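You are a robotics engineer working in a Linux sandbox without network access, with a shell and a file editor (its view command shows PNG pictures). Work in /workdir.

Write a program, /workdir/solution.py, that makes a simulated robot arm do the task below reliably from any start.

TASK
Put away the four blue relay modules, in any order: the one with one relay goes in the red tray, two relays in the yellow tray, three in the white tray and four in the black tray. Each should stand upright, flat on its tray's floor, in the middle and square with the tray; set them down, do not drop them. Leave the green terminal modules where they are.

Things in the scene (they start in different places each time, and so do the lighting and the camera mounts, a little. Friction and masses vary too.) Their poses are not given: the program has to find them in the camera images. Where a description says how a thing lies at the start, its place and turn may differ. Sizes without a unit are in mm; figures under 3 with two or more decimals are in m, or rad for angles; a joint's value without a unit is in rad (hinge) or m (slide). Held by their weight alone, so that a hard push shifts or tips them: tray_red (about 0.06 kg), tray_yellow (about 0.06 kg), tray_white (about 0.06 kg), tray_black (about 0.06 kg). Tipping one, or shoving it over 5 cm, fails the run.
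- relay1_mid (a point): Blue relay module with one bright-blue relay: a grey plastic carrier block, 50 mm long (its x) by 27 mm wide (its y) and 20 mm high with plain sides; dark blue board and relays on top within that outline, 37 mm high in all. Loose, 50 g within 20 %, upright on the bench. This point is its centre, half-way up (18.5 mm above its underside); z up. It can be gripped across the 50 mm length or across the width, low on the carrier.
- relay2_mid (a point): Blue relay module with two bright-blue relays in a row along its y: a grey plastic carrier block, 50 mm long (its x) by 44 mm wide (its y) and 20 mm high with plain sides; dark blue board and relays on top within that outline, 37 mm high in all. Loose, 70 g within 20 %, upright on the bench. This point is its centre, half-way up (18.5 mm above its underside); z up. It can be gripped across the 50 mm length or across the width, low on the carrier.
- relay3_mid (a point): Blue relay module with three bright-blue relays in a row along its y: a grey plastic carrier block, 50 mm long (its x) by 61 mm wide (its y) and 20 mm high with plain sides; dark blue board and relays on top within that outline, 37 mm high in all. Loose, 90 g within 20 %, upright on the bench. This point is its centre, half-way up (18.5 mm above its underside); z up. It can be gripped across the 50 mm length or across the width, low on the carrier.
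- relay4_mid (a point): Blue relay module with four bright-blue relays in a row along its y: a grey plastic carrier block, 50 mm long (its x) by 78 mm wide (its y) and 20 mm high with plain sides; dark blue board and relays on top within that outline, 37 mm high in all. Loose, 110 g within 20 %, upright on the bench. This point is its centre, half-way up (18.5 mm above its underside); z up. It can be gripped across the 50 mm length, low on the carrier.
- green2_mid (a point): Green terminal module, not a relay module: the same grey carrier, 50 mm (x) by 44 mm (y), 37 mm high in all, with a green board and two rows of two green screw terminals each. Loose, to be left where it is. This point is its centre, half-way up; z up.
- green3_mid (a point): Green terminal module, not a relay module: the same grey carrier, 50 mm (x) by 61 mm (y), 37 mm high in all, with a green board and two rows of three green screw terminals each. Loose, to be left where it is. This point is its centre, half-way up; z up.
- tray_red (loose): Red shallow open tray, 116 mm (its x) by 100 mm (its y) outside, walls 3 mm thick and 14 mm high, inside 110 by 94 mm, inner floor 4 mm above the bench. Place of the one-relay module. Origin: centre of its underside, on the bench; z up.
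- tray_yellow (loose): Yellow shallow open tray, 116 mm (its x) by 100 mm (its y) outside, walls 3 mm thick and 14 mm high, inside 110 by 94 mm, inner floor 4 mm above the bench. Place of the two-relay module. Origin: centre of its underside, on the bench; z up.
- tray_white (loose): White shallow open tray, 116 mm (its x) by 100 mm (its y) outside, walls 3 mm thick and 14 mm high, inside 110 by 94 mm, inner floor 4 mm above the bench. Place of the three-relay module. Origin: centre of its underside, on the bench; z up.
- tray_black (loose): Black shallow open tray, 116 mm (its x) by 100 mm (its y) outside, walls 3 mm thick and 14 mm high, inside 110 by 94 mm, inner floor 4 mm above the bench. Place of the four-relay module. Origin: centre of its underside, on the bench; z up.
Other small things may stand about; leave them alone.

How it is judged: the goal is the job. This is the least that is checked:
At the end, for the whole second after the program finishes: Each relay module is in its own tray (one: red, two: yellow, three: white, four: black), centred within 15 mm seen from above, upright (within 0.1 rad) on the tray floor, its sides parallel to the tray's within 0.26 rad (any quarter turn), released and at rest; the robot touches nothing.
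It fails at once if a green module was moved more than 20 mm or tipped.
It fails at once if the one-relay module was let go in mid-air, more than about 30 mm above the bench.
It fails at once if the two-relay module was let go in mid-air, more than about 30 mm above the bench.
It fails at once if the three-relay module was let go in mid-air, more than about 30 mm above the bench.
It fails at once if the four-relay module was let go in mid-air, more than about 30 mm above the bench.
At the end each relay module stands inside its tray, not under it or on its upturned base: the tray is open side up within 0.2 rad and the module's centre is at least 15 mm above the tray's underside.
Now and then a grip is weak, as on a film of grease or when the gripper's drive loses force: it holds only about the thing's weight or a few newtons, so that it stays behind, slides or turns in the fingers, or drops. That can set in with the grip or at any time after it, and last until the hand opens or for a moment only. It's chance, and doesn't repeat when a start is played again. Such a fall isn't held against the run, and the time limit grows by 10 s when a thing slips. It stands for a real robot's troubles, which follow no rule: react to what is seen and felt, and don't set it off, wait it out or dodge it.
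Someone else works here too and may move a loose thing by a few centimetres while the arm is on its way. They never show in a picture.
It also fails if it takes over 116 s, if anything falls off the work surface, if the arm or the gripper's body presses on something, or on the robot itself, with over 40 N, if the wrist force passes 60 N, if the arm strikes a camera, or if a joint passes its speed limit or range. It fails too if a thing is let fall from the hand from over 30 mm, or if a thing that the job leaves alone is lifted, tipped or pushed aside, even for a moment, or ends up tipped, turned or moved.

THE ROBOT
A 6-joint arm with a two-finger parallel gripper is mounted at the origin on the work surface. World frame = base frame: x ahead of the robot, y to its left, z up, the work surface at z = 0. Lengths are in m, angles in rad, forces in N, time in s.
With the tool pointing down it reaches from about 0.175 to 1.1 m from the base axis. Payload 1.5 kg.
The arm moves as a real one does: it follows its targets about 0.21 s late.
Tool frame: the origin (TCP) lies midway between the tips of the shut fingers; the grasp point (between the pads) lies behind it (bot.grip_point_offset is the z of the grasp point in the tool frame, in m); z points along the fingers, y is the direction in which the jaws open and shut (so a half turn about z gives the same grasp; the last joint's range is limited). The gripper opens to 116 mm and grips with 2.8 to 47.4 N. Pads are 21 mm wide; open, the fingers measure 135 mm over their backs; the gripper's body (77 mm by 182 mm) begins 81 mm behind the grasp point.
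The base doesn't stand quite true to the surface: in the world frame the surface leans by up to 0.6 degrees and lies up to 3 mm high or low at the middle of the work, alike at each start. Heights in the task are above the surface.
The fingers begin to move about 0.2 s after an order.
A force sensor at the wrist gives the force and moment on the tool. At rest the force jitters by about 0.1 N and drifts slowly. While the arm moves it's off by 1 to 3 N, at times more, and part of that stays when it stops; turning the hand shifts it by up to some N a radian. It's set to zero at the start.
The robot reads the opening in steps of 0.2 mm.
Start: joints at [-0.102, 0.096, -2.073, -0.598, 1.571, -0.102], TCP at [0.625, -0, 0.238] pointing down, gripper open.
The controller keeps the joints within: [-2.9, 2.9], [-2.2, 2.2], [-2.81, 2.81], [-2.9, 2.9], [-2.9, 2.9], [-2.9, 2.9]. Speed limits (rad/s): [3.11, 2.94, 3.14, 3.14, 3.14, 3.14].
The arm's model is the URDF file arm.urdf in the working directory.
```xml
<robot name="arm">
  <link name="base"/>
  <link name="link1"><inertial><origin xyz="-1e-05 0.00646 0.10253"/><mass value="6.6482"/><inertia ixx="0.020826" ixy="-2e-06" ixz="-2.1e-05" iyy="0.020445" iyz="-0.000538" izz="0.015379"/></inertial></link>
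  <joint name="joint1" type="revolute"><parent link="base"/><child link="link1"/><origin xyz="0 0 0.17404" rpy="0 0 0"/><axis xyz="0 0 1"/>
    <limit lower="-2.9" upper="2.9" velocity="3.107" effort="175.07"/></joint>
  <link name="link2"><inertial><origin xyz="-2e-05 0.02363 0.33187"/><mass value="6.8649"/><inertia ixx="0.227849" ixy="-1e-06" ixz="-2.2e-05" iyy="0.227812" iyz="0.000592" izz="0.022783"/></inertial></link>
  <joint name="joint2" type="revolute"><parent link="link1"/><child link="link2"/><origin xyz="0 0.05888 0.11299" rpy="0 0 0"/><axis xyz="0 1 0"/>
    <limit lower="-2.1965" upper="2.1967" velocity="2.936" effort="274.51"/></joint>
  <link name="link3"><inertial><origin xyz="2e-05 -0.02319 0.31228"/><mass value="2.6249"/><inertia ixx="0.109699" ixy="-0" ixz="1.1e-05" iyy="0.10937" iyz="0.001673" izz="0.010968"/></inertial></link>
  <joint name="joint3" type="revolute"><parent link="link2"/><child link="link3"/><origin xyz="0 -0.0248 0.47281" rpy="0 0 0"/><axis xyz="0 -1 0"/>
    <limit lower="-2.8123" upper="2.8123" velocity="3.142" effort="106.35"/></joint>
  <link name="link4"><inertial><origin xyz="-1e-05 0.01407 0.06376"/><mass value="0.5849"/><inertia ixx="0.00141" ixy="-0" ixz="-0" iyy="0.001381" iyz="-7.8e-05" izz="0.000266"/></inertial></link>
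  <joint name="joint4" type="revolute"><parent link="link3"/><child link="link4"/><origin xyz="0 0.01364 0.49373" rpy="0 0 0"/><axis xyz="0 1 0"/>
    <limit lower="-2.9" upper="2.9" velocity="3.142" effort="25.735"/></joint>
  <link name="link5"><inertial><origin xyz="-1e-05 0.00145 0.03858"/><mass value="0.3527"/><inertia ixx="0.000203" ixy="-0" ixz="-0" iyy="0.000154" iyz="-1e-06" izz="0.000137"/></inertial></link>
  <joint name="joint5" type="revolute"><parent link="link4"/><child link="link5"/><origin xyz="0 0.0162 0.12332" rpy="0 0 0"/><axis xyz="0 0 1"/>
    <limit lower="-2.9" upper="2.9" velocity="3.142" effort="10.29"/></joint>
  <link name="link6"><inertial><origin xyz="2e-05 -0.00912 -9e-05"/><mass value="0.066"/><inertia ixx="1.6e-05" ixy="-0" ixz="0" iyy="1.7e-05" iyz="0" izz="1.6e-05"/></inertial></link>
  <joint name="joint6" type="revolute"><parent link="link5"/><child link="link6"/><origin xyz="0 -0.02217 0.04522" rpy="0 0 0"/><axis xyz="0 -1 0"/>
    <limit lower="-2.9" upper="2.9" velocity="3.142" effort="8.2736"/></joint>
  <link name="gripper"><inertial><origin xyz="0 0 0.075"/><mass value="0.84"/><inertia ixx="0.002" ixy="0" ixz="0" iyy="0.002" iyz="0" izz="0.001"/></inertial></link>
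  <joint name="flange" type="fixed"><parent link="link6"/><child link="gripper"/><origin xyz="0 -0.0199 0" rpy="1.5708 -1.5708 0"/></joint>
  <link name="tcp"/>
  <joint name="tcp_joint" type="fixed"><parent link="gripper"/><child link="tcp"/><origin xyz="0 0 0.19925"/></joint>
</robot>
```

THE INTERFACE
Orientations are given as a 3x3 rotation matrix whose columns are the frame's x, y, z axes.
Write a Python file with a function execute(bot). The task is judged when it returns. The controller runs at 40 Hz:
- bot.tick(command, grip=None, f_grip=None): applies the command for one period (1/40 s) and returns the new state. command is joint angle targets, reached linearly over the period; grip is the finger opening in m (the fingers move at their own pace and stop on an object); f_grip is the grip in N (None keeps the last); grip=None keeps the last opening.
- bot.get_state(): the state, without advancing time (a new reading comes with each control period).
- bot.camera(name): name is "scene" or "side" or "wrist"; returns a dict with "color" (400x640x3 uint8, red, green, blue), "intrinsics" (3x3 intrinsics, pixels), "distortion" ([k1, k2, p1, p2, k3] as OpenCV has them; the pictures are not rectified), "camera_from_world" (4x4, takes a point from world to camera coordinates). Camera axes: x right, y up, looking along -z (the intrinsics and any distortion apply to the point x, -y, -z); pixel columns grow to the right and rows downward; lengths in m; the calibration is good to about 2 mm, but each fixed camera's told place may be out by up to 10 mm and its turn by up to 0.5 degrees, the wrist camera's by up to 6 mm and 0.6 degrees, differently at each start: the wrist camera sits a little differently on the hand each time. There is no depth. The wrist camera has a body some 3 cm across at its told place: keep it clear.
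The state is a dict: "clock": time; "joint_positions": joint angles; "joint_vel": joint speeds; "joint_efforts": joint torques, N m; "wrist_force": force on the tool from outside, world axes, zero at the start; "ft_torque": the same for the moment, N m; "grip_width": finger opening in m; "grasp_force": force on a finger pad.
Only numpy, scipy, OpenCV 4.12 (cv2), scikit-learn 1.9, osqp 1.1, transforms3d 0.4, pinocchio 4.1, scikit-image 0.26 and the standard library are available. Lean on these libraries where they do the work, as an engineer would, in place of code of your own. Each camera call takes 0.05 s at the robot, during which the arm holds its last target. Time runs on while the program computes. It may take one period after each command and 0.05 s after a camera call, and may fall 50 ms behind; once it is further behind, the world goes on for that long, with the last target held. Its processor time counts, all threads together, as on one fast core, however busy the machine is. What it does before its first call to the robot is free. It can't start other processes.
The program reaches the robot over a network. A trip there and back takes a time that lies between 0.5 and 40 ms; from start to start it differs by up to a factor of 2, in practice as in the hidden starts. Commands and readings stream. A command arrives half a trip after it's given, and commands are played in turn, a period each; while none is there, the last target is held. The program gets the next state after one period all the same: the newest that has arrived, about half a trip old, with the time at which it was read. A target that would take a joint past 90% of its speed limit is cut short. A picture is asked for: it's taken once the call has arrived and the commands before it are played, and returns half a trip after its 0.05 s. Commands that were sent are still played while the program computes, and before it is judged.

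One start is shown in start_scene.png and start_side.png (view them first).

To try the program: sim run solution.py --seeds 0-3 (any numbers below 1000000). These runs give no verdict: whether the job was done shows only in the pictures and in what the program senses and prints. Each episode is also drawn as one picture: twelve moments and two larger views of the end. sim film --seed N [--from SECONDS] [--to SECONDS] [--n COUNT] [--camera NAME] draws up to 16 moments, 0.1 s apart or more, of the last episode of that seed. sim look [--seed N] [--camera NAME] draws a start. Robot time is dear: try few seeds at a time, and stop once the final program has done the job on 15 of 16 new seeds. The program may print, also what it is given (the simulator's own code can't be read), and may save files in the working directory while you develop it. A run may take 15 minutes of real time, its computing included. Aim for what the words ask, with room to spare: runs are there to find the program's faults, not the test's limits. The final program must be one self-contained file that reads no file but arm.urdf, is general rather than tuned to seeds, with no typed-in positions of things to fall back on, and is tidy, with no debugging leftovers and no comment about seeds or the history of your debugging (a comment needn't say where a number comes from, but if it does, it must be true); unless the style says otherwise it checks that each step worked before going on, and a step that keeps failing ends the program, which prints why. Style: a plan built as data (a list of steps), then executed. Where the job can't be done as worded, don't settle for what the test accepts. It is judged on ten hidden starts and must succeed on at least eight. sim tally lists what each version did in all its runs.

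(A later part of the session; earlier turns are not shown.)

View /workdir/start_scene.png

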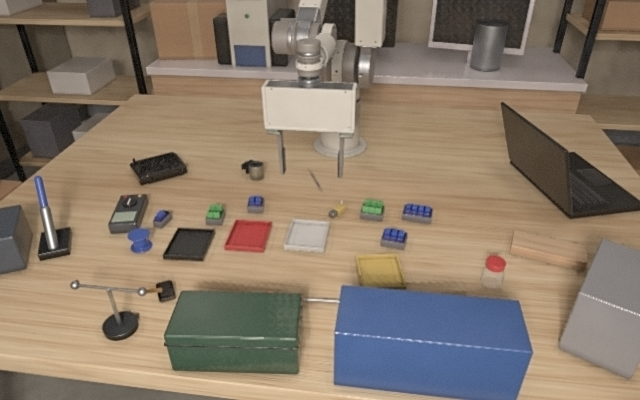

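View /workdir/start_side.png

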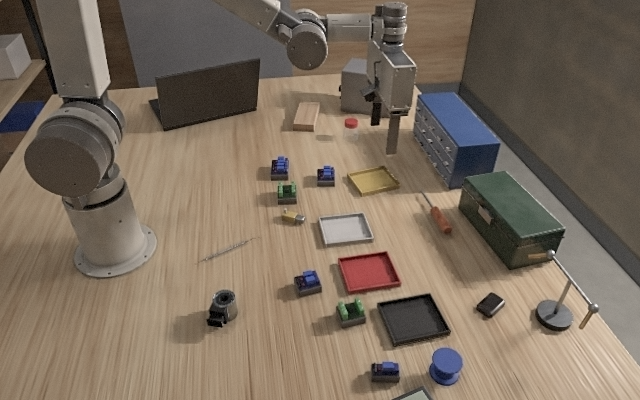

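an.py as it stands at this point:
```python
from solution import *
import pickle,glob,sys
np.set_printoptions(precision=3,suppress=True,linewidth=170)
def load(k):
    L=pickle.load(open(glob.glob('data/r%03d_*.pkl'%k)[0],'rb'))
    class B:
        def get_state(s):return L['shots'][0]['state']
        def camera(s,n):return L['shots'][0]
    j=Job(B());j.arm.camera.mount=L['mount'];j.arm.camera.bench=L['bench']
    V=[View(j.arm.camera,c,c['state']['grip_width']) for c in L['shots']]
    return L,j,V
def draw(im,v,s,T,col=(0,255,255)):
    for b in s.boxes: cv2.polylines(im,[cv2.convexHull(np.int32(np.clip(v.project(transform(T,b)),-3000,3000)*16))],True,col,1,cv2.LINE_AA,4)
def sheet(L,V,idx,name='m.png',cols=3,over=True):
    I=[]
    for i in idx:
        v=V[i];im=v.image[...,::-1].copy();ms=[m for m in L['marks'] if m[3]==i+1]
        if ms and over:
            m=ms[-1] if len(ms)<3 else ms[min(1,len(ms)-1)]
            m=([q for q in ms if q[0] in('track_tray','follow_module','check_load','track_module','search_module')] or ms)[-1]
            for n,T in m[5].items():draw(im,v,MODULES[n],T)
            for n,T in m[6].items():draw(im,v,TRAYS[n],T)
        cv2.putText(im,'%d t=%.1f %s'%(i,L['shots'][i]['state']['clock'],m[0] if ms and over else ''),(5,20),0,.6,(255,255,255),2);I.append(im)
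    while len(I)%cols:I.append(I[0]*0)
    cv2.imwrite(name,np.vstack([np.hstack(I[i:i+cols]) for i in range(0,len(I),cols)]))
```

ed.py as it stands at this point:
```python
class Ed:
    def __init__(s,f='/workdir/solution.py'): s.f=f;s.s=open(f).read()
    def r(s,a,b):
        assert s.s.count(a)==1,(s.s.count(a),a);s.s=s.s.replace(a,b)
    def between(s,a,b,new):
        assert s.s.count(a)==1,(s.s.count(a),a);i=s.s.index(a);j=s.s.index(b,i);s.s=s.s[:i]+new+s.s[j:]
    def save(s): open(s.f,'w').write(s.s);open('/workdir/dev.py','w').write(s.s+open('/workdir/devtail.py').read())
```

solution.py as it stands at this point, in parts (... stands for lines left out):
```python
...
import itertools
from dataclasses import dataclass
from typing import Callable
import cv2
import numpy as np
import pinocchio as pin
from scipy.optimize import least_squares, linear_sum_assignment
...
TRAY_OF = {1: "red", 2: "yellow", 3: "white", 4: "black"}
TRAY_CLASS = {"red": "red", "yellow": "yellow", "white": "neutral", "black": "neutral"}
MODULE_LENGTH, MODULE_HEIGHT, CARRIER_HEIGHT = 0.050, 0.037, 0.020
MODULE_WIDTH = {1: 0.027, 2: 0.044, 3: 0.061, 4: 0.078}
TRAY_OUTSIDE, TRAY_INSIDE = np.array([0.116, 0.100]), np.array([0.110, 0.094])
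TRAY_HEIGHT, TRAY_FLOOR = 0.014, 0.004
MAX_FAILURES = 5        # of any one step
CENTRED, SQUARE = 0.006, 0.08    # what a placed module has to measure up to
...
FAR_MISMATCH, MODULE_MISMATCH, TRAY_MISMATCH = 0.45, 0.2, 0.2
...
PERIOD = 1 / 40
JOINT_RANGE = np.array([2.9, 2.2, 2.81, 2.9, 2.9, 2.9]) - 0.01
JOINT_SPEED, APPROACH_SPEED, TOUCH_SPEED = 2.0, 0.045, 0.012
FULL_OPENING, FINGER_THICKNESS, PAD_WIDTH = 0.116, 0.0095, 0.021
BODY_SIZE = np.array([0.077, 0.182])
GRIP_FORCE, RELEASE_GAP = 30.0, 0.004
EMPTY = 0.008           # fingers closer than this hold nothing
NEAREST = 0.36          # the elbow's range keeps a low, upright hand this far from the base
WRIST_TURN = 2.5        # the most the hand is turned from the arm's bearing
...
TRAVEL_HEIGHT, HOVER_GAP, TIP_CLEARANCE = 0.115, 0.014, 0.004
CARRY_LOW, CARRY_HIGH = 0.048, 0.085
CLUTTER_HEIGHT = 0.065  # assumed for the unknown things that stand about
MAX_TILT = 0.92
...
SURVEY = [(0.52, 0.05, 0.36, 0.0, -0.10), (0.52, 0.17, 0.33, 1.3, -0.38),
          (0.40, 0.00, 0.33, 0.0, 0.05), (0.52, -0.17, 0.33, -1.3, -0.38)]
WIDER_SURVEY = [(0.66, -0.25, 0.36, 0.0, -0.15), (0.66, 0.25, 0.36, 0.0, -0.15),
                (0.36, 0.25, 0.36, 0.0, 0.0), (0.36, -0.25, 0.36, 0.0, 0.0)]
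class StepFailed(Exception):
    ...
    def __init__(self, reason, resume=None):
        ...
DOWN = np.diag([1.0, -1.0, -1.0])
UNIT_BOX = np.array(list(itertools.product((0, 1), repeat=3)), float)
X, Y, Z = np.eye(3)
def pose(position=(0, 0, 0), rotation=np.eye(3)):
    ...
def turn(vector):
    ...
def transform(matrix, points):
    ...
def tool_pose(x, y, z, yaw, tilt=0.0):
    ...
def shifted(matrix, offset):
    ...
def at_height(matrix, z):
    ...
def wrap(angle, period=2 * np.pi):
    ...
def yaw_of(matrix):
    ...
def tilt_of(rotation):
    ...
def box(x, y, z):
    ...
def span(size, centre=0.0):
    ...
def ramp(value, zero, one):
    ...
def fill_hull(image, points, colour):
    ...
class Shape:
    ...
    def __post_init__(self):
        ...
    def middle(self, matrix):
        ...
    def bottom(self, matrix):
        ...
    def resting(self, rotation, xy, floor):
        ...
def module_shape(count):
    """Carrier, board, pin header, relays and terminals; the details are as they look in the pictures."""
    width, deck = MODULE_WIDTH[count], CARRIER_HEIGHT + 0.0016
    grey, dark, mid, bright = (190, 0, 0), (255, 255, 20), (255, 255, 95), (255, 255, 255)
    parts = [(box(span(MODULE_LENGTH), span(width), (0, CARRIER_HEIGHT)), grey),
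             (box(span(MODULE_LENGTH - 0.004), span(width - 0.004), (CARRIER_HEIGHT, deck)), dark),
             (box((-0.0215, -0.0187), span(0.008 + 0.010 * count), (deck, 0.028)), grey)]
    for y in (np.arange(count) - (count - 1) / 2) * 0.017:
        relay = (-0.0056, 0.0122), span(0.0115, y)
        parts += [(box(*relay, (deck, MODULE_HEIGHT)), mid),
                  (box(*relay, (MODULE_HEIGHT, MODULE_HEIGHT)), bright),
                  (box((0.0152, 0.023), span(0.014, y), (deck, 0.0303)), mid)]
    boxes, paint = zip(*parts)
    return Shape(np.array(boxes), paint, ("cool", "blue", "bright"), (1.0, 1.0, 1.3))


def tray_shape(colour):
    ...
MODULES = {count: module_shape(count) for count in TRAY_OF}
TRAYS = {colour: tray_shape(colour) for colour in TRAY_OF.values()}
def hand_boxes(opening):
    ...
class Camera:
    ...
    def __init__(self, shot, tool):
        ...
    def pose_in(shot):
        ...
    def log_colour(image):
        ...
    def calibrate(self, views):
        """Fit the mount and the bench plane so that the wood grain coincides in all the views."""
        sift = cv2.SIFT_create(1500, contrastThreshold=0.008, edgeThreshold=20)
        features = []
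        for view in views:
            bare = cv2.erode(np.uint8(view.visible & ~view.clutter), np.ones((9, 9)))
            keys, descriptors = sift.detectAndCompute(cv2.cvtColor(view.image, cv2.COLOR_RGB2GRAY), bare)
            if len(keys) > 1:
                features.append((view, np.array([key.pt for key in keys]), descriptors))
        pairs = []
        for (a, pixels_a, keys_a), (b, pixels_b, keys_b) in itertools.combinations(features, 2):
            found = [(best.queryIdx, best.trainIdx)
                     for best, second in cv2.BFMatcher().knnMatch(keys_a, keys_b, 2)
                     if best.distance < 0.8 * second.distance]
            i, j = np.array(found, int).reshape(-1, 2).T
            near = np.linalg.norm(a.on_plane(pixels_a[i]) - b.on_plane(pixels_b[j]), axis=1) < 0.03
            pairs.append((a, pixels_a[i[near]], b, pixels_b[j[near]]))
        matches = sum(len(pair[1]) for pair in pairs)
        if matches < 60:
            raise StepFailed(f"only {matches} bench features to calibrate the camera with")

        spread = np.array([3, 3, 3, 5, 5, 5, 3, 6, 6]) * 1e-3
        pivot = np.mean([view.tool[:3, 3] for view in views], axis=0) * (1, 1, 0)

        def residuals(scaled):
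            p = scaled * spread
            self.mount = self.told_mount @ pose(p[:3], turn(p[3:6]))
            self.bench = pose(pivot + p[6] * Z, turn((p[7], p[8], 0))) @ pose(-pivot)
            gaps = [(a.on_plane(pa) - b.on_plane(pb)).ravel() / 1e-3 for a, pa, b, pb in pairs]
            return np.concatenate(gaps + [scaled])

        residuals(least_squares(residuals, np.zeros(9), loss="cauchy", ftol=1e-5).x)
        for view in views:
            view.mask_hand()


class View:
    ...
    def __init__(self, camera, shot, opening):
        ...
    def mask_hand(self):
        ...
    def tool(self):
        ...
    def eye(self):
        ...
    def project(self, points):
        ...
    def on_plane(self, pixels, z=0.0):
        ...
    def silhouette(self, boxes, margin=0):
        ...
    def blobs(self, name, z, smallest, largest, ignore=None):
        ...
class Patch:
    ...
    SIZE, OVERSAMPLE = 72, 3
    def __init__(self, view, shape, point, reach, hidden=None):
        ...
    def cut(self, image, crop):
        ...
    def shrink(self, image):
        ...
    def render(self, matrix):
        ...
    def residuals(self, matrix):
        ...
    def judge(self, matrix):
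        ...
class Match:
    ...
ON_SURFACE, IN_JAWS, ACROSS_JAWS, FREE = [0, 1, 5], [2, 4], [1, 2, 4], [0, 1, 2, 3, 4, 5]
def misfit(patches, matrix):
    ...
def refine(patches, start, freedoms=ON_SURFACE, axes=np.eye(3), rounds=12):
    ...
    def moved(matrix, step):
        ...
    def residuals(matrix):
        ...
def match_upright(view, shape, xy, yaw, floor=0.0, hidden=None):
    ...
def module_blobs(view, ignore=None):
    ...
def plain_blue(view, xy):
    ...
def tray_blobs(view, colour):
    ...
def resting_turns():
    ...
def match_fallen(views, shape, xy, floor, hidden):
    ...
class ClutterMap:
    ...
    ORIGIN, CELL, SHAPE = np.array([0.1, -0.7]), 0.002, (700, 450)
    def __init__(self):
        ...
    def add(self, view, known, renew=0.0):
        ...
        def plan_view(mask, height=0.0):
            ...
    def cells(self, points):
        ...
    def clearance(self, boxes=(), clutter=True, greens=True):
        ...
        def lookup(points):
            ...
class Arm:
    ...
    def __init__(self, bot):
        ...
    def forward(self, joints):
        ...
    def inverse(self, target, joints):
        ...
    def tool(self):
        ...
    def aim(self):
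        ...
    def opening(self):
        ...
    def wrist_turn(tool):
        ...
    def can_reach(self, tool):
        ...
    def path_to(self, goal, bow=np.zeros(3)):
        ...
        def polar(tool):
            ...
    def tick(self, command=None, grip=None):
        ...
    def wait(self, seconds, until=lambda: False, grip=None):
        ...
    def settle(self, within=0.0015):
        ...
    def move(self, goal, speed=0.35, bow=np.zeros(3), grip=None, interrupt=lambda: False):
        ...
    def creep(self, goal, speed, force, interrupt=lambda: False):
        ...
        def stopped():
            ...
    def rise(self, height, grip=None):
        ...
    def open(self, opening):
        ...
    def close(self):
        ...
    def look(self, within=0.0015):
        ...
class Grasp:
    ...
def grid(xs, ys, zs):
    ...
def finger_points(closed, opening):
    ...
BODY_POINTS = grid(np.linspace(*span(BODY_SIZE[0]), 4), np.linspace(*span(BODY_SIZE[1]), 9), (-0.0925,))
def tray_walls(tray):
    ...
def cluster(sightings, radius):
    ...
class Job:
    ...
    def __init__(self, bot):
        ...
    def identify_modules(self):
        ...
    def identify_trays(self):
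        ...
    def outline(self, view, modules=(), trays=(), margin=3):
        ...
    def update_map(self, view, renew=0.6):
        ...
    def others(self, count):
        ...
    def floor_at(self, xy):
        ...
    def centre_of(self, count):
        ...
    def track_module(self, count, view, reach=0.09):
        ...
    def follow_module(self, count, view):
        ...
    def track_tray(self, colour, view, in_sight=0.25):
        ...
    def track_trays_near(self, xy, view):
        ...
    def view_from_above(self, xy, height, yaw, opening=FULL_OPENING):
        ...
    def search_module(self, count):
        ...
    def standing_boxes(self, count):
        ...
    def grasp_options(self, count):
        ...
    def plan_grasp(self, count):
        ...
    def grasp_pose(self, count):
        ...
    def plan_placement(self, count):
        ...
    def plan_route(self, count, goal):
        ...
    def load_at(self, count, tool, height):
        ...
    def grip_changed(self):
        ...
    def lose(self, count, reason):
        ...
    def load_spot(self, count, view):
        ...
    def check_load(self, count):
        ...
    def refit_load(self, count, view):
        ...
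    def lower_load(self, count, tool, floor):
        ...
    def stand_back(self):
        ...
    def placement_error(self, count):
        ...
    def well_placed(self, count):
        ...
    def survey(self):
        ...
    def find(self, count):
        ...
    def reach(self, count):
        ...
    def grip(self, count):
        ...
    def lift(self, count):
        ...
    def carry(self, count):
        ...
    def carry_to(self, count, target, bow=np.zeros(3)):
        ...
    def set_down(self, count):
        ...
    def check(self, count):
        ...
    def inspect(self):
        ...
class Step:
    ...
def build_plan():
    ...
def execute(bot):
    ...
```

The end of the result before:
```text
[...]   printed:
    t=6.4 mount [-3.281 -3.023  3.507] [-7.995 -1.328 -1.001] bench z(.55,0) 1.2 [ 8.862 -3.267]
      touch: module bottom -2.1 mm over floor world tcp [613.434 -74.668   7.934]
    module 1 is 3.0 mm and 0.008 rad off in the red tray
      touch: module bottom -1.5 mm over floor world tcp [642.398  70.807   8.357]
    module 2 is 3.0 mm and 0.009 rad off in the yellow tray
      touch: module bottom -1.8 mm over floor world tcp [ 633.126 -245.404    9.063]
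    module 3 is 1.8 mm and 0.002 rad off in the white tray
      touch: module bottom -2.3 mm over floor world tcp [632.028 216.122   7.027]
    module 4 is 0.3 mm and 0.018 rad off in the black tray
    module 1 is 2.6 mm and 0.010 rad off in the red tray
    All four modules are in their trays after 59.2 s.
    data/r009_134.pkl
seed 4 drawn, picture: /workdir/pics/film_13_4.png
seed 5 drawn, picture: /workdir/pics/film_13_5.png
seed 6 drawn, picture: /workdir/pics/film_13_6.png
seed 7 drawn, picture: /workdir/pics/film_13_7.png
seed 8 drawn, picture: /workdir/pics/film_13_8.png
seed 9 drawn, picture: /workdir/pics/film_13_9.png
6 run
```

```bash
cd /workdir; python - <<'E'
from an import *
for k in range(4,10):
  L,j,V=load(k);M=L['marks']
  for n in MODULES:
    f=[m for m in M if m[0] in('track_module','follow_module') and m[1]==n][:3];R=V[f[2][3]-1].tool
    c=TRAY_OF[n];sd=[m for m in M if m[0]=='set_down' and m[1]==n][0];ch=[m for m in M if m[0]=='check' and m[1]==n][0];R2=V[sd[3]-1].tool
    d=lambda R,a,b:((a-b)[:3,3]@R[:3,:3])[:2].round(4)*1e3
    print(k,n,'follow1',d(R,f[1][5][n],f[0][5][n]),'follow2',d(R,f[2][5][n],f[0][5][n]),'| tray hover-check',d(R2,sd[6][c],ch[6][c]),'mod check-expected',d(R2,ch[5][n],sd[5][n]),'exp-tray',d(R2,sd[5][n],sd[6][c]),'total',d(R2,ch[5][n],ch[6][c]))
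E
```

```text
4 1 follow1 [0. 0.] follow2 [0.1 0.5] | tray hover-check [ 0.7 -0.6] mod check-expected [ 1.3 -1.8] exp-tray [ 0.2 -0.6] total [ 2.2 -3. ]
4 2 follow1 [-0.1  0.3] follow2 [-0.3  0.7] | tray hover-check [-0. -1.] mod check-expected [ 0.2 -1.7] exp-tray [ 0.1 -0.5] total [ 0.3 -3.2]
4 3 follow1 [0.1 0.3] follow2 [0.2 0.4] | tray hover-check [-0.7 -0.2] mod check-expected [ 0.5 -1.8] exp-tray [ 0.  -0.1] total [-0.1 -2.1]
4 4 follow1 [-0.1  0.2] follow2 [-0.4  0.5] | tray hover-check [-1.4  0.1] mod check-expected [ 0.3 -1.7] exp-tray [ 0.2 -0.5] total [-0.9 -2. ]
5 1 follow1 [-0.   0.3] follow2 [0.  0.4] | tray hover-check [ 0.8 -0.9] mod check-expected [ 0.8 -1.9] exp-tray [-0.  -0.4] total [ 1.6 -3.2]
5 2 follow1 [-0.1  0.3] follow2 [-0.1  0.4] | tray hover-check [ 0.8 -0.5] mod check-expected [-0.1 -1.9] exp-tray [-0.1 -0.4] total [ 0.5 -2.8]
5 3 follow1 [-0.   0.4] follow2 [0.3 0.2] | tray hover-check [-0.1  0. ] mod check-expected [-0.6 -1.9] exp-tray [-0.8 -0. ] total [-1.6 -1.9]
5 4 follow1 [0.1 0.3] follow2 [-0.2  0.3] | tray hover-check [-1.   0.3] mod check-expected [-0.5 -1.9] exp-tray [ 0.3 -0.5] total [-1.2 -2.1]
6 1 follow1 [0. 0.] follow2 [0.3 0.4] | tray hover-check [ 0.1 -0.6] mod check-expected [-0.8 -1.8] exp-tray [-0.  -0.5] total [-0.7 -3. ]
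6 2 follow1 [-0.2  0.3] follow2 [-0.   0.4] | tray hover-check [ 0.3 -0.5] mod check-expected [-0.7 -1.5] exp-tray [-0.  -0.4] total [-0.4 -2.4]
6 3 follow1 [-0.4  0.4] follow2 [-0.4  0.6] | tray hover-check [-1. -0.] mod check-expected [-0.1 -1.6] exp-tray [ 0.3 -0.5] total [-0.8 -2.1]
6 4 follow1 [0.  0.3] follow2 [0.  0.4] | tray hover-check [-1.3 -0.1] mod check-expected [-0.2 -1.5] exp-tray [ 0. -0.] total [-1.5 -1.6]
7 1 follow1 [0.3 0.3] follow2 [0.7 0.7] | tray hover-check [ 0.2 -0.4] mod check-expected [ 0.6 -1. ] exp-tray [ 0.3 -0.3] total [ 1.1 -1.7]
7 2 follow1 [-0.   0.6] follow2 [0.8 1.4] | tray hover-check [ 0.8 -0.5] mod check-expected [-0.3 -1.2] exp-tray [-0.2 -0.5] total [ 0.3 -2.2]
7 3 follow1 [0.  0.2] follow2 [0.1 0.9] | tray hover-check [-0.9  0. ] mod check-expected [ 0.1 -0.2] exp-tray [0.  0.2] total [-0.7 -0. ]
7 4 follow1 [-0.1  0.7] follow2 [-0.3  1.1] | tray hover-check [-1.9  0.8] mod check-expected [ 0.9 -1.2] exp-tray [ 0.  -0.1] total [-1.  -0.6]
8 1 follow1 [ 0.3 -0.6] follow2 [ 0.3 -0.6] | tray hover-check [-0.1 -0.1] mod check-expected [-0.8 -1.7] exp-tray [ 0.3 -0.5] total [-0.6 -2.2]
8 2 follow1 [-0.1  0.2] follow2 [0.1 0.7] | tray hover-check [ 0.2 -0.6] mod check-expected [ 0.1 -1.9] exp-tray [-0.6 -0.7] total [-0.3 -3.1]
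8 3 follow1 [0.1 0.4] follow2 [0.1 0.8] | tray hover-check [-1.1  0.1] mod check-expected [-0.7 -1.7] exp-tray [-0.2  0.5] total [-2.  -1.1]
8 4 follow1 [0.2 0.3] follow2 [0.2 0.6] | tray hover-check [-0.7  0.3] mod check-expected [ 0.3 -0.4] exp-tray [ 0.7 -0.1] total [ 0.3 -0.1]
9 1 follow1 [0.1 0.3] follow2 [0.  0.5] | tray hover-check [ 0.1 -0.5] mod check-expected [ 0.4 -1.9] exp-tray [ 0.1 -0.6] total [ 0.5 -3. ]
9 2 follow1 [0.1 0.6] follow2 [0.2 0.7] | tray hover-check [ 0.6 -0.6] mod check-expected [-0.9 -1.8] exp-tray [-0.1 -0.6] total [-0.5 -3. ]
9 3 follow1 [-0.1  0.4] follow2 [-0.2  1. ] | tray hover-check [-0.5  0.1] mod check-expected [ 1.2 -1.6] exp-tray [0.7 0.3] total [ 1.4 -1.2]
9 4 follow1 [-0.2  0.5] follow2 [-0.5  1.1] | tray hover-check [-2.3  0.6] mod check-expected [ 2.4 -0.1] exp-tray [-0.4 -0.5] total [-0.3 -0.1]
```

```bash
cd /workdir; python - <<'E'
from ed import Ed
e=Ed()
e.r("box(span(MODULE_LENGTH - 0.004), span","box((-0.0217, 0.0243), span")
e.r("(-0.0215, -0.0187)","(-0.0202, -0.0174)")
e.r("(-0.0056, 0.0122)","(-0.0043, 0.0135)")
e.r("(0.0152, 0.023)","(0.0165, 0.0243)")
e.r("spread = np.array([3, 3, 3, 5, 5, 5, 3, 6, 6])","spread = np.array([3, 3, 3, 5, 5, 5, 3, 4, 4])")
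e.save()
E
cat > sab.py <<'E'

_go=Job.grasp_options;_carry=Job.carry;_survey=Job.survey
def go(self,n):
    todo=MODES.get(n)
    if todo and todo[0][0]=='side' and self.modules[n][2,2]>.9:
        m=self.modules[n];ax=todo[0][1]
        for sign in (-1,1):
            jaws=sign*m[:3,ax];app=-turn(.78*m[:3,ax])@Z
            yield pose(transform(m,.0115*Z),np.c_[np.cross(jaws,app),jaws,app]),(MODULE_LENGTH,MODULE_WIDTH[n])[ax],Z,0
    else: yield from _go(self,n)
def carry(self,n):
    if not MODES.get(n): return _carry(self,n)
    mode,arg=MODES[n].pop(0);s=MODULES[n];m=self.modules[n];tray=self.trays[TRAY_OF[n]]
    if mode=='side':
        T=s.resting(turn(-np.pi/2*m[:3,arg])@m[:3,:3],self.centre_of(n),0);tool=T@np.linalg.inv(self.grasp.in_hand);fl=0
    else:
        tool=self.plan_placement(n);tool=shifted(pose(tool[:3,3],turn(arg[2]*Z)@tool[:3,:3]),tool[:3,:3]@np.array([arg[0],arg[1],0]));fl=.014 if mode=='wall' else .004
    self.arm.move(self.load_at(n,tool,.05),.25);self.arm.settle();self.lower_load(n,tool,fl)
    if mode=='wall': self.arm.open(.08);self.arm.wait(.3)
    self.lose(n,'SABOTAGE '+mode)
def survey(self):
    _survey(self)
    if TOUCH:
      room=self.map.clearance(self.standing_boxes(0)+[transform(t,TRAYS[c].corners) for c,t in self.trays.items()])
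      for x,y in((.4,-.3),(.4,.3),(.72,0)):
        P=grid(x+np.linspace(-.05,.05,11),y+np.linspace(-.1,.1,21),[0]);p=P[np.argmax(room(P))]
        self.arm.move(tool_pose(p[0],p[1],.09,0));self.arm.move(tool_pose(p[0],p[1],.012,0));self.arm.settle();self.arm.wait(.2)
        self.arm.creep(tool_pose(p[0],p[1],-.006,0),.012,1.8);print('bench touch',self.arm.tool[:3,3]*1e3,self.arm.forward(self.arm.state['joint_positions'])[2,3]*1e3);self.arm.rise(.1)
Job.grasp_options=go;Job.carry=carry;Job.survey=survey
E
(cat dev.py; echo "TOUCH=True;MODES={1:[('side',0)],3:[('wall',(.04,0,.2))]}"; cat sab.py) > s1.py
(cat dev.py; echo "TOUCH=False;MODES={1:[('wall',(.05,0,.3))],2:[('side',1)],4:[('side',0)]}"; cat sab.py) > s2.py
sim run s1.py --seeds 7 & sim run s2.py --seeds 5 > o2.txt; wait; cat o2.txt
```

```text
seed 7: stopped at 13.46 s: the force at the wrist passed 60 N (13.46 s, 2.72 s of it while the program computed)
  peaks (forces smoothed over 0.04 s; joint_speed as a share of its limit): {'wrist_N': 60.46, 'joint_speed': 0.58}
  printed:
    t=6.4 mount [0.738 0.196 1.115] [ 6.085 -1.834  5.716] bench z(.55,0) 3.3 [ 5.155 -3.817]
    bench touch [ 349.901 -290.295    0.729] 4.081245327468508
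    data/r010_457.pkl
seed 7 drawn, picture: /workdir/pics/film_15_7.png
1 run
seed 5: ran (80.43 s, 4.98 s of it while the program computed)
  peaks (forces smoothed over 0.04 s; joint_speed as a share of its limit): {'wrist_N': 8.07, 'joint_speed': 0.58}
  printed:
    t=6.4 mount [-3.287  3.779  0.403] [-0.352  1.864 -4.67 ] bench z(.55,0) 2.0 [11.887 -5.661]
      touch: module bottom -3.7 mm over floor world tcp [ 630.405 -118.391   17.934]
    20.1 s, carry: SABOTAGE wall
      search 1 [ 0.631 -0.118  0.012] z axis [-0.02  -0.025  0.999]
      touch: module bottom -1.7 mm over floor world tcp [637.27  -68.97    9.698]
    module 1 is 2.2 mm and 0.005 rad off in the red tray
    40.7 s, lift: module 2 slipped as it was lifted
      search 2 [ 0.439 -0.231  0.   ] z axis [0. 0. 1.]
      touch: module bottom 3.0 mm over floor world tcp [ 444.086 -232.379   29.944]
    55.8 s, carry: SABOTAGE side
      search 2 [ 0.457 -0.232  0.022] z axis [-0.921  0.389  0.   ]
    61.3 s, reach: the fingers have no room beside module 2, or cannot reach it
    61.3 s, find: the fingers have no room beside module 2, or cannot reach it
      search 2 [ 0.457 -0.232  0.022] z axis [-0.912  0.411  0.   ]
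    65.8 s, reach: the fingers have no room beside module 2, or cannot reach it
    65.8 s, find: the fingers have no room beside module 2, or cannot reach it
      search 2 [ 0.458 -0.232  0.022] z axis [-0.917  0.398  0.   ]
    70.1 s, reach: the fingers have no room beside module 2, or cannot reach it
    70.1 s, find: the fingers have no room beside module 2, or cannot reach it
      search 2 [ 0.458 -0.231  0.022] z axis [-0.923  0.386  0.   ]
    74.3 s, reach: the fingers have no room beside module 2, or cannot reach it
    74.3 s, find: the fingers have no room beside module 2, or cannot reach it
      search 2 [ 0.457 -0.232  0.022] z axis [-0.911  0.413  0.   ]
    78.5 s, reach: the fingers have no room beside module 2, or cannot reach it
    Giving up: step 'reach' failed 5 times.
    data/r011_885.pkl
seed 5 drawn, picture: /workdir/pics/film_14_5.png
1 run
```

```bash
cd /workdir; python - <<'E'
from an import *
L,j,V=load(10)
for c,g,s in L['ticks'][-50::2]:
    print('%.2f'%s['clock'],j.arm.forward(c)[:3,3]*1e3,j.arm.forward(s['joint_positions'])[:3,3]*1e3,s['wrist_force'])
L,j,V=load(11)
idx=[m[3]-1 for m in L['marks'] if m[0]=='search_module'][:3];sheet(L,V,[i+d for i in idx for d in (-2,-1,0)])
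m=[m for m in L['marks'] if m[0]=='search_module'][2];j.modules=m[5];j.trays=m[6];j.map.taken=L['taken'];j.map.green=L['green']
room=j.map.clearance(j.standing_boxes(2))
for tool,w,up,c in j.grasp_options(2):print(tool[:3,3],tool[:3,2],round(c,4),j.arm.can_reach(tool),round(Arm.wrist_turn(tool),2),room(transform(tool,finger_points(w,w+.01))).min())
E
sim film --seed 7 --from 11 --to 13.5 --n 6 --camera side
```

View /workdir/m.png

View /workdir/pics/film_15_7.png

```text
12.20 [ 349.934 -289.95    15.301] [ 349.951 -289.929   16.106] [ 0.146 -0.051 -0.009]
12.25 [ 349.941 -289.957   15.052] [ 349.783 -289.924   15.867] [ 0.261 -0.093  0.136]
12.30 [ 349.952 -289.969   14.605] [ 349.672 -289.899   15.666] [ 0.21  -0.044 -0.044]
12.35 [ 349.967 -289.984   14.007] [ 349.617 -289.859   15.485] [ 0.133 -0.174 -0.012]
12.40 [ 349.981 -289.998   13.41 ] [ 349.583 -289.824   15.253] [-0.045 -0.007  0.046]
12.45 [ 349.994 -290.011   12.812] [ 349.536 -289.765   14.903] [-0.144 -0.224  0.311]
12.50 [ 350.006 -290.023   12.214] [ 349.458 -289.688   14.418] [-0.434 -0.109  0.109]
12.55 [ 350.017 -290.035   11.616] [ 349.365 -289.581   13.829] [-0.156 -0.116 -0.172]
12.60 [ 350.028 -290.045   11.018] [ 349.252 -289.456   13.17 ] [ 0.156 -0.18  -0.479]
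12.65 [ 350.037 -290.054   10.419] [ 349.14  -289.334   12.49 ] [-0.016  0.607 -0.011]
12.70 [ 350.046 -290.063    9.821] [ 349.04 -289.22   11.81] [-0.236  0.264  0.25 ]
12.75 [ 350.054 -290.07     9.222] [ 348.942 -289.111   11.143] [0.19  0.166 0.163]
12.80 [ 350.061 -290.077    8.623] [ 348.86  -289.017   10.49 ] [0.163 0.002 0.28 ]
12.85 [ 350.067 -290.082    8.023] [ 348.773 -288.927    9.847] [-0.16   0.358 -0.141]
12.90 [ 350.072 -290.087    7.424] [ 348.688 -288.826    9.202] [-0.071  0.369  0.382]
12.95 [ 350.076 -290.091    6.824] [ 348.608 -288.748    8.566] [-0.337  0.342  0.313]
13.00 [ 350.08  -290.093    6.224] [ 348.725 -288.874    8.034] [0.036 0.294 0.085]
13.05 [ 350.082 -290.095    5.624] [ 349.052 -289.236    7.639] [-0.199  0.012 -0.029]
13.10 [ 350.084 -290.096    5.023] [ 349.4   -289.616    7.248] [0.002 0.009 0.417]
13.15 [ 350.085 -290.096    4.423] [ 349.652 -289.894    6.801] [-0.269  0.12   0.211]
13.20 [ 350.085 -290.095    3.822] [ 349.79  -290.045    6.284] [ 0.013 -0.198 -0.02 ]
13.25 [ 350.084 -290.093    3.221] [ 349.853 -290.11     5.722] [0.042 0.266 0.05 ]
13.30 [ 350.082 -290.09     2.62 ] [ 349.872 -290.138    5.133] [ 0.34  -0.102 -0.008]
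13.35 [ 350.08  -290.086    2.018] [ 349.809 -290.202    4.534] [ 0.256 -0.433  0.24 ]
13.40 [ 350.076 -290.081    1.417] [ 349.857 -290.25     4.13 ] [-12.477  12.892  30.252]
[ 0.447 -0.227  0.022] [ 0.651 -0.275 -0.707] 0.0 False -3.07 0.0
[ 0.447 -0.227  0.024] [ 0.651 -0.275 -0.707] 0.012 False -3.07 0.0
[ 0.447 -0.227  0.015] [ 0.651 -0.275 -0.707] 0.0028 False -3.07 0.0
[ 0.447 -0.227  0.024] [ 0.651 -0.275 -0.707] 0.0148 False -3.07 0.0
[ 0.447 -0.227  0.029] [ 0.651 -0.275 -0.707] 0.0028 False -3.07 0.0
[ 0.447 -0.227  0.029] [ 0.651 -0.275 -0.707] 0.0148 False -3.07 0.0
[ 0.447 -0.227  0.022] [ 0.651 -0.275 -0.707] 0.0 True 0.07 0.0
[ 0.447 -0.227  0.024] [ 0.651 -0.275 -0.707] 0.012 True 0.07 0.0
[ 0.447 -0.227  0.015] [ 0.651 -0.275 -0.707] 0.0028 True 0.07 0.0
[ 0.447 -0.227  0.024] [ 0.651 -0.275 -0.707] 0.0148 True 0.07 0.0
[ 0.447 -0.227  0.029] [ 0.651 -0.275 -0.707] 0.0028 True 0.07 0.0
[ 0.447 -0.227  0.029] [ 0.651 -0.275 -0.707] 0.0148 True 0.07 0.0
picture: /workdir/pics/part_0_7.png
```

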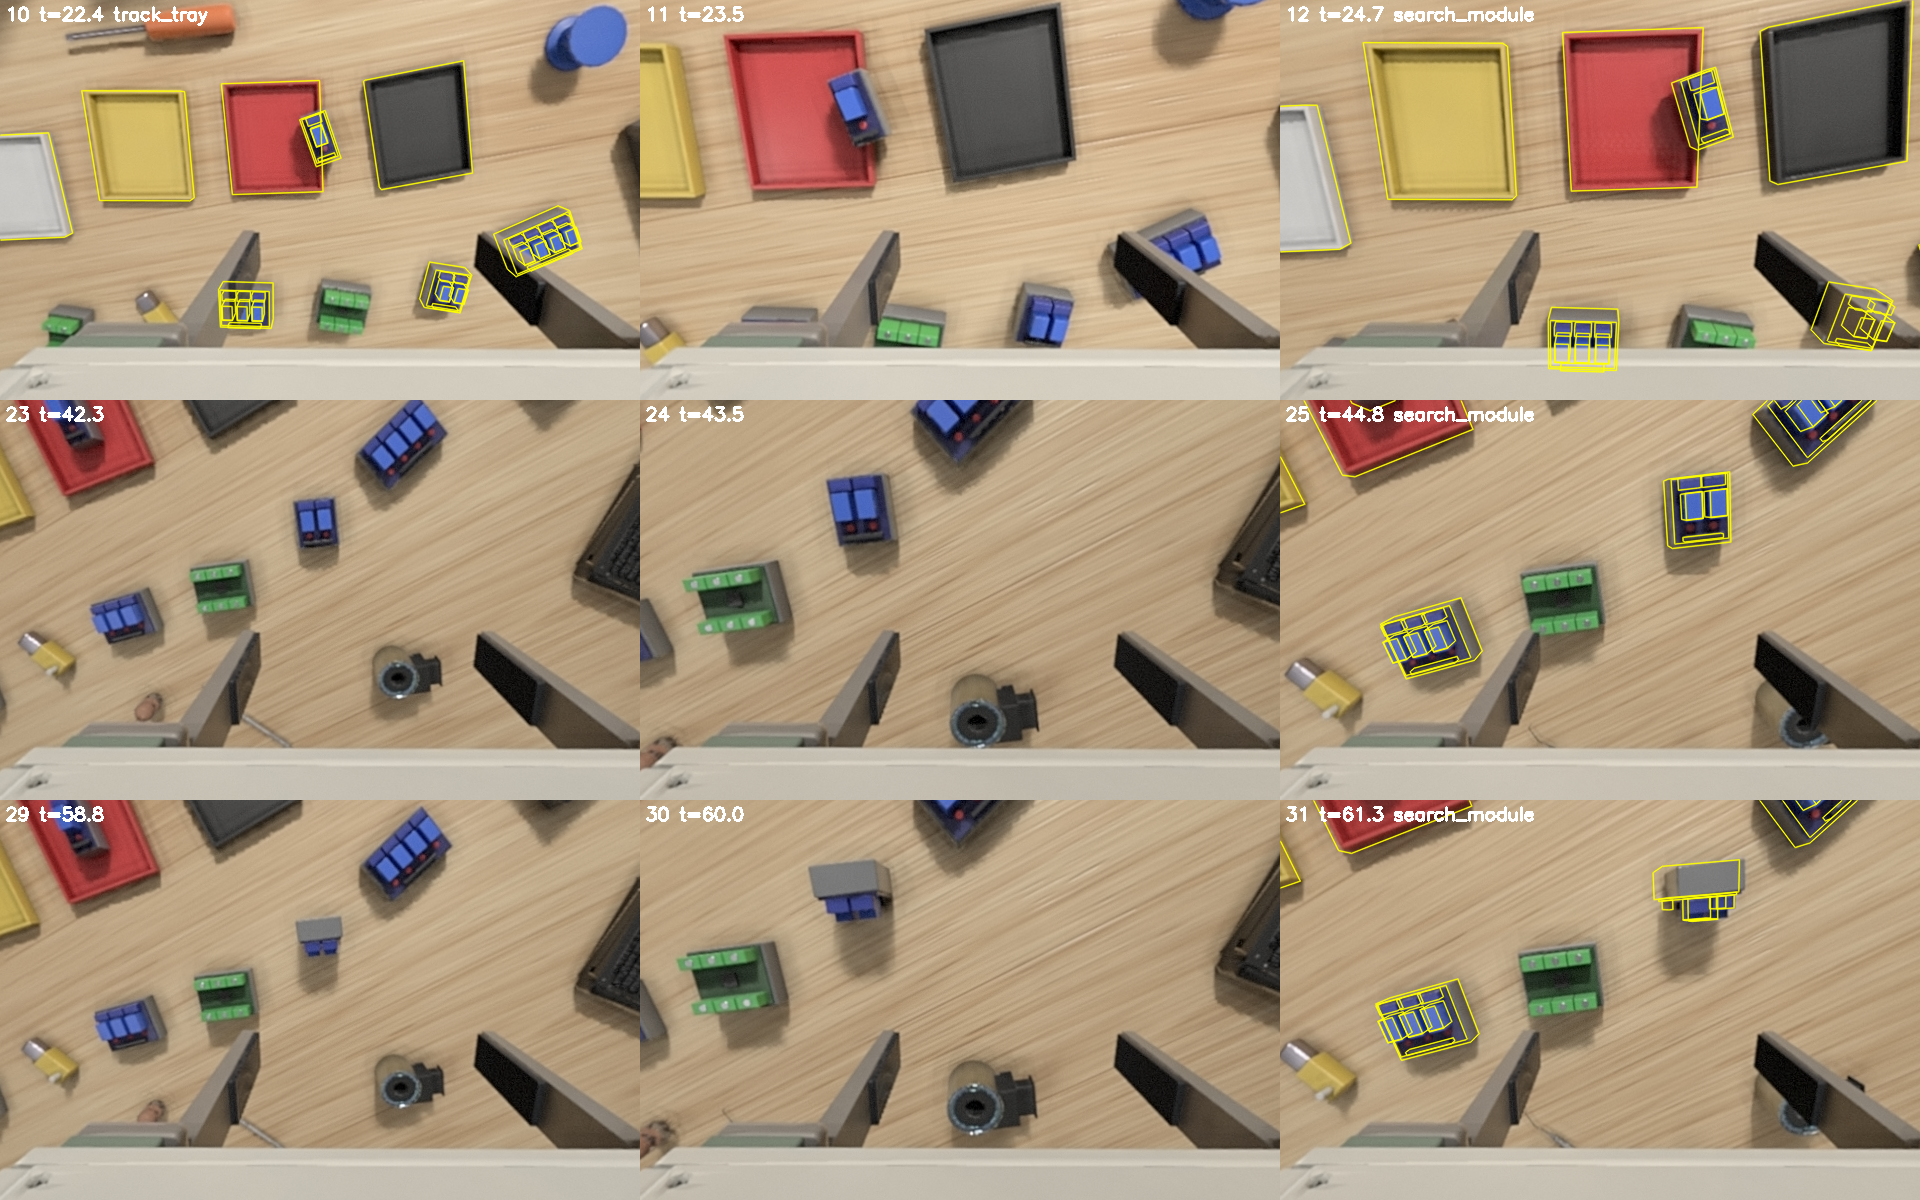

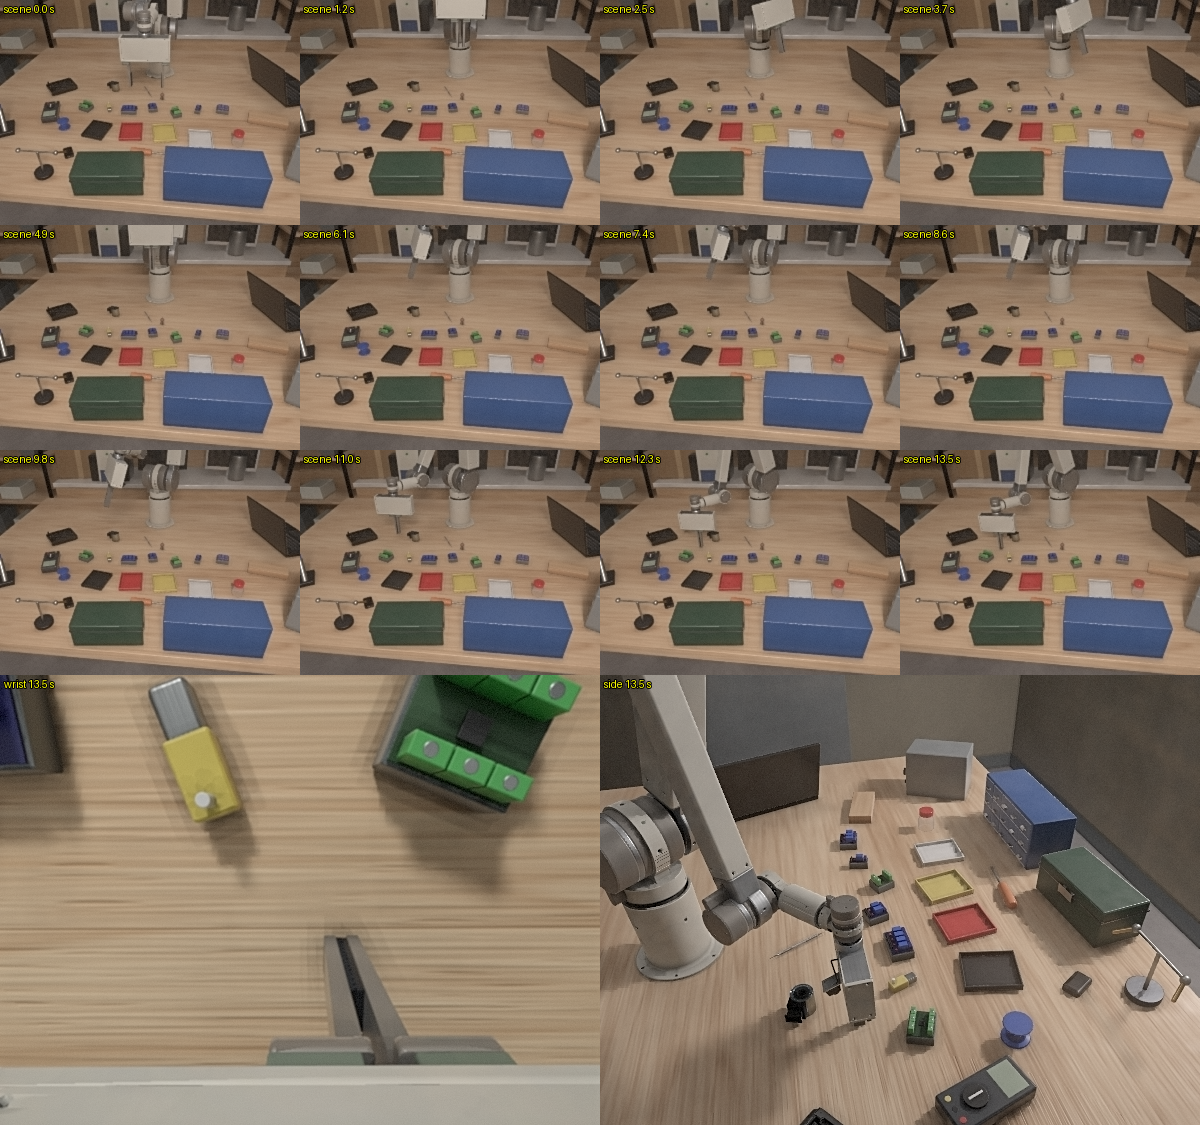

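```bash
cd /workdir; cat > t8.py <<'E'
from an import *
import time
def pairs_sift(views):
    sift=cv2.SIFT_create(1500,contrastThreshold=0.008,edgeThreshold=20);F=[]
    for v in views:
        bare=cv2.erode(np.uint8(v.visible&~v.clutter),np.ones((9,9)));k,d=sift.detectAndCompute(cv2.cvtColor(v.image,cv2.COLOR_RGB2GRAY),bare);F.append((v,np.array([q.pt for q in k]),d))
    P=[]
    for (a,pa,ka),(b,pb,kb) in itertools.combinations(F,2):
        f=[(x.queryIdx,x.trainIdx) for x,y in cv2.BFMatcher().knnMatch(ka,kb,2) if x.distance<.8*y.distance];i,j=np.array(f,int).reshape(-1,2).T
        n=np.linalg.norm(a.on_plane(pa[i])-b.on_plane(pb[j]),axis=1)<.03;P.append((a,pa[i[n]],b,pb[j[n]]))
    return P
def pairs_lk(views):
    C=.0013;O=np.array([.2,-.6]);S=(540,920);R=[]
    for v in views:
        H=v.camera.K@np.linalg.inv(v.eye)[:3]@np.array([[C,0,O[0]],[0,C,O[1]],[0,0,0],[0,0,1]])
        w=lambda im,f:cv2.warpPerspective(im,H,S,flags=f|cv2.WARP_INVERSE_MAP)
        g=w(np.log(np.float32(v.image[...,1:].mean(2))+8),cv2.INTER_CUBIC);g=cv2.GaussianBlur(g,(0,0),1.0)-cv2.GaussianBlur(g,(0,0),3)
        ok=cv2.erode(w(np.uint8(v.visible&~v.clutter&(v.level>-.45)),cv2.INTER_NEAREST),np.ones((41,41)),borderValue=0)
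        R.append((v,np.uint8(np.clip(128+g*1500,0,255)),ok))
    P=[];G=grid(np.arange(0,540,18),np.arange(0,920,18),[0])[:,:2]
    for (a,ga,oa),(b,gb,ob) in itertools.combinations(R,2):
        p=np.float32(G[(oa&ob)[G[:,1],G[:,0]]>0])
        if len(p)==0:continue
        q,st,err=cv2.calcOpticalFlowPyrLK(ga,gb,p,None,winSize=(31,31),maxLevel=0);k=(st[:,0]>0)&(np.linalg.norm(p-q,axis=1)<4)
        f=lambda v,p:v.project(np.c_[p*C+O,np.zeros(len(p))])
        P.append((a,f(a,p[k]),b,f(b,q[k])))
    return P
def solve(cam,P,extra=0,wy=1,sc=1e-3):
    sp=np.array([3,3,3,5,5,5,3,4,4,5*extra,10*extra,3*extra,3*extra])*1e-3;piv=np.array([.55,0,0]);c=cam.K[:2,2]
    def res(s):
        p=s*sp;cam.mount=cam.told_mount@pose(p[:3],turn(p[3:6]));cam.bench=pose(piv+p[6]*Z,turn((p[7],p[8],0)))@pose(-piv)
        def u(x):
            d=(x-c)/359;return c+359*(d*(1+p[9]+p[10]*(d*d).sum(1,keepdims=True))+p[11:13])
        return np.concatenate([((a.on_plane(u(pa))-b.on_plane(u(pb)))*(1,wy)).ravel()/sc for a,pa,b,pb in P]+[s])
    r=least_squares(res,np.zeros(13),loss='cauchy',ftol=1e-5);res(r.x);p=r.x*sp*1e3
    return 'z %.1f sx %5.1f sy %5.1f'%(p[6],-p[8],p[7]),p[:6].round(1),p[9:].round(1),np.median(abs(r.fun[:-13].reshape(-1,2)),0).round(2),len(r.fun)//2
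for k in range(1,10):
    L,j,V=load(k);cam=j.arm.camera;V=V[1:6];P=pairs_sift(V)
    print(k,'sift ',*solve(cam,P,1));print('  wy .3',*solve(cam,P,0,.3,.5e-3));t=time.time();P=pairs_lk(V);t=time.time()-t
    print('  lk   ',*solve(cam,P,0,.2,.3e-3),round(t,2));print('  lk ex',*solve(cam,P,1,.2,.3e-3))
E
OMP_NUM_THREADS=1 python t8.py
```

```text
1 sift  z 1.4 sx   3.8 sy  -1.7 [ 0.5 -6.4 -1.1 -1.  -5.2 -7.3] [-1.2  0.2 -2.1  2.3] [0.28 1.64] 455
  wy .3 z 3.1 sx   5.6 sy  -2.2 [-1.  -4.4 -1.8 -0.6 -4.2 -6.8] [0. 0. 0. 0.] [0.53 1.01] 455
  lk    z 3.9 sx   2.2 sy  -3.1 [-1.8 -3.7 -2.8 -0.8 -2.1 -6.6] [0. 0. 0. 0.] [0.2  0.74] 888 0.11
  lk ex z 3.4 sx   2.2 sy  -3.2 [-2.1 -4.3 -2.7 -0.8 -2.  -6.8] [-0.3 -0.4  0.4  0.9] [0.2  0.72] 888
2 sift  z 0.2 sx   0.4 sy  -1.4 [ 4.9 -5.4  1.9  1.3  1.2  1.5] [-0.7  1.1 -3.9  3.5] [0.27 2.27] 572
  wy .3 z 3.0 sx   1.7 sy  -2.4 [ 2.9 -2.3 -0.   2.2  1.6  2.3] [0. 0. 0. 0.] [0.5  1.33] 572
  lk    z 3.7 sx   1.4 sy  -2.8 [ 2.7 -1.9 -0.6  1.8  2.8  2.6] [0. 0. 0. 0.] [0.26 0.75] 909 0.1
  lk ex z 3.1 sx   0.7 sy  -3.1 [ 2.8 -2.7 -1.3  1.6  3.   2.4] [-2.  -0.4 -0.6  1. ] [0.24 0.74] 909
3 sift  z 1.7 sx   1.5 sy  -3.1 [-1.4 -1.7  2.5  1.8  5.7  0.4] [-2.1  0.6 -2.2  1.5] [0.23 1.9 ] 507
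  wy .3 z 2.6 sx   3.0 sy  -2.9 [-2.2 -0.8  2.8  1.7  5.4  0.9] [0. 0. 0. 0.] [0.43 1.13] 507
  lk    z 4.0 sx   4.2 sy  -3.3 [-1.9  0.5  1.7  2.6  5.6  1. ] [0. 0. 0. 0.] [0.21 0.82] 783 0.1
  lk ex z 3.8 sx   3.5 sy  -3.6 [-1.4  0.3  0.3  2.4  5.6  1.1] [-2.8 -0.  -0.9  0.1] [0.2  0.82] 783
4 sift  z 3.3 sx   5.0 sy  -3.3 [ 0.6  0.2  2.1  5.6 -2.5  5.6] [ 2.3 -0.3  0.9 -0.7] [0.22 1.79] 377
  wy .3 z 3.0 sx   5.8 sy  -2.8 [ 1.1  0.2  1.3  6.2 -2.5  5.4] [0. 0. 0. 0.] [0.4  1.13] 377
  lk    z 3.6 sx   3.9 sy  -2.8 [ 1.3  0.5  0.5  5.5 -2.3  4.8] [0. 0. 0. 0.] [0.27 0.85] 786 0.11
  lk ex z 2.6 sx   3.2 sy  -2.7 [ 1.  -0.6  1.1  5.5 -2.2  4.7] [-0.4  0.7  0.3  1.5] [0.26 0.88] 786
5 sift  z 0.0 sx   8.0 sy  -4.1 [-3.6  1.   1.4  0.7  0.3 -5.3] [ 0.4 -3.9  1.9  5.6] [0.42 1.78] 314
  wy .3 z 2.9 sx  10.5 sy  -4.4 [-3.2  4.2 -0.6 -0.3  2.  -4.3] [0. 0. 0. 0.] [0.78 1.16] 314
  lk    z 3.8 sx   3.8 sy  -3.4 [-2.6  5.4 -2.1 -0.2  1.5 -5.2] [0. 0. 0. 0.] [0.29 0.9 ] 706 0.1
  lk ex z 3.2 sx   3.6 sy  -3.1 [-3.8  4.7 -1.7 -0.   1.4 -5.3] [-0.2  0.2  2.2  1.1] [0.29 0.9 ] 706
6 sift  z 1.8 sx   5.3 sy  -3.8 [-3.3 -2.6  3.6  3.8  3.7  2.2] [-3.3 -1.3 -0.8  3. ] [0.24 1.76] 442
  wy .3 z 2.7 sx   3.1 sy  -2.8 [-3.4 -1.7  4.4  2.1  3.4  2.5] [0. 0. 0. 0.] [0.44 1.2 ] 442
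  lk    z 3.7 sx   1.7 sy  -2.7 [-3.2 -0.8  3.3  2.4  3.8  2.6] [0. 0. 0. 0.] [0.21 0.78] 874 0.1
  lk ex z 3.2 sx   0.9 sy  -2.8 [-3.  -1.4  2.7  2.2  3.8  2.4] [-1.7 -0.6 -0.6  0.8] [0.2  0.79] 874
7 sift  z 0.8 sx   2.5 sy  -2.1 [ 0.9  0.1 -0.7  1.5  1.1  5.1] [ 3.4  1.  -4.   2.2] [0.28 1.65] 447
  wy .3 z 2.2 sx   3.6 sy  -1.9 [-0.8  1.7 -3.5  1.8  0.8  5.7] [0. 0. 0. 0.] [0.47 1.  ] 447
  lk    z 3.7 sx   2.8 sy  -2.7 [-1.1  2.8 -4.8  2.1  1.8  5.5] [0. 0. 0. 0.] [0.17 0.76] 696 0.1
  lk ex z 3.6 sx   2.3 sy  -2.7 [-0.8  2.6 -5.5  2.   1.9  5.4] [-1.2 -0.5 -0.6  0.2] [0.16 0.75] 696
8 sift  z 0.7 sx  -0.0 sy  -3.6 [ 1.9 -4.8  1.6  0.4 -3.2 -8.4] [-1.6 -2.3 -2.1  3.4] [0.21 1.75] 460
  wy .3 z 2.3 sx   0.8 sy  -3.5 [ 1.5 -2.8  1.4  0.2 -3.5 -6.7] [0. 0. 0. 0.] [0.4  1.14] 460
  lk    z 3.8 sx   3.1 sy  -3.2 [ 1.4 -1.3  0.1  1.1 -2.7 -6.5] [0. 0. 0. 0.] [0.21 0.85] 961 0.11
  lk ex z 2.9 sx   1.8 sy  -2.9 [ 0.7 -2.3 -0.2  1.  -2.7 -6.8] [-1.7 -0.3  1.2  1.4] [0.19 0.83] 961
9 sift  z 0.3 sx   9.2 sy  -5.2 [-2.6 -4.4  6.4 -6.5 -0.1 -1.1] [ 3.9  1.2 -2.9  3.7] [0.39 1.75] 446
  wy .3 z 2.0 sx   5.0 sy  -4.1 [-3.4 -2.5  2.6 -7.7 -0.8 -0.4] [0. 0. 0. 0.] [0.74 1.08] 446
  lk    z 4.0 sx   2.7 sy  -3.1 [-3.2 -0.9  0.9 -6.6 -0.6 -0.6] [0. 0. 0. 0.] [0.33 0.67] 827 0.11
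  lk ex z 3.6 sx   1.8 sy  -3.1 [-3.  -1.4  0.4 -6.8 -0.6 -0.8] [-1.3 -0.1 -0.6  0.6] [0.33 0.66] 827
```

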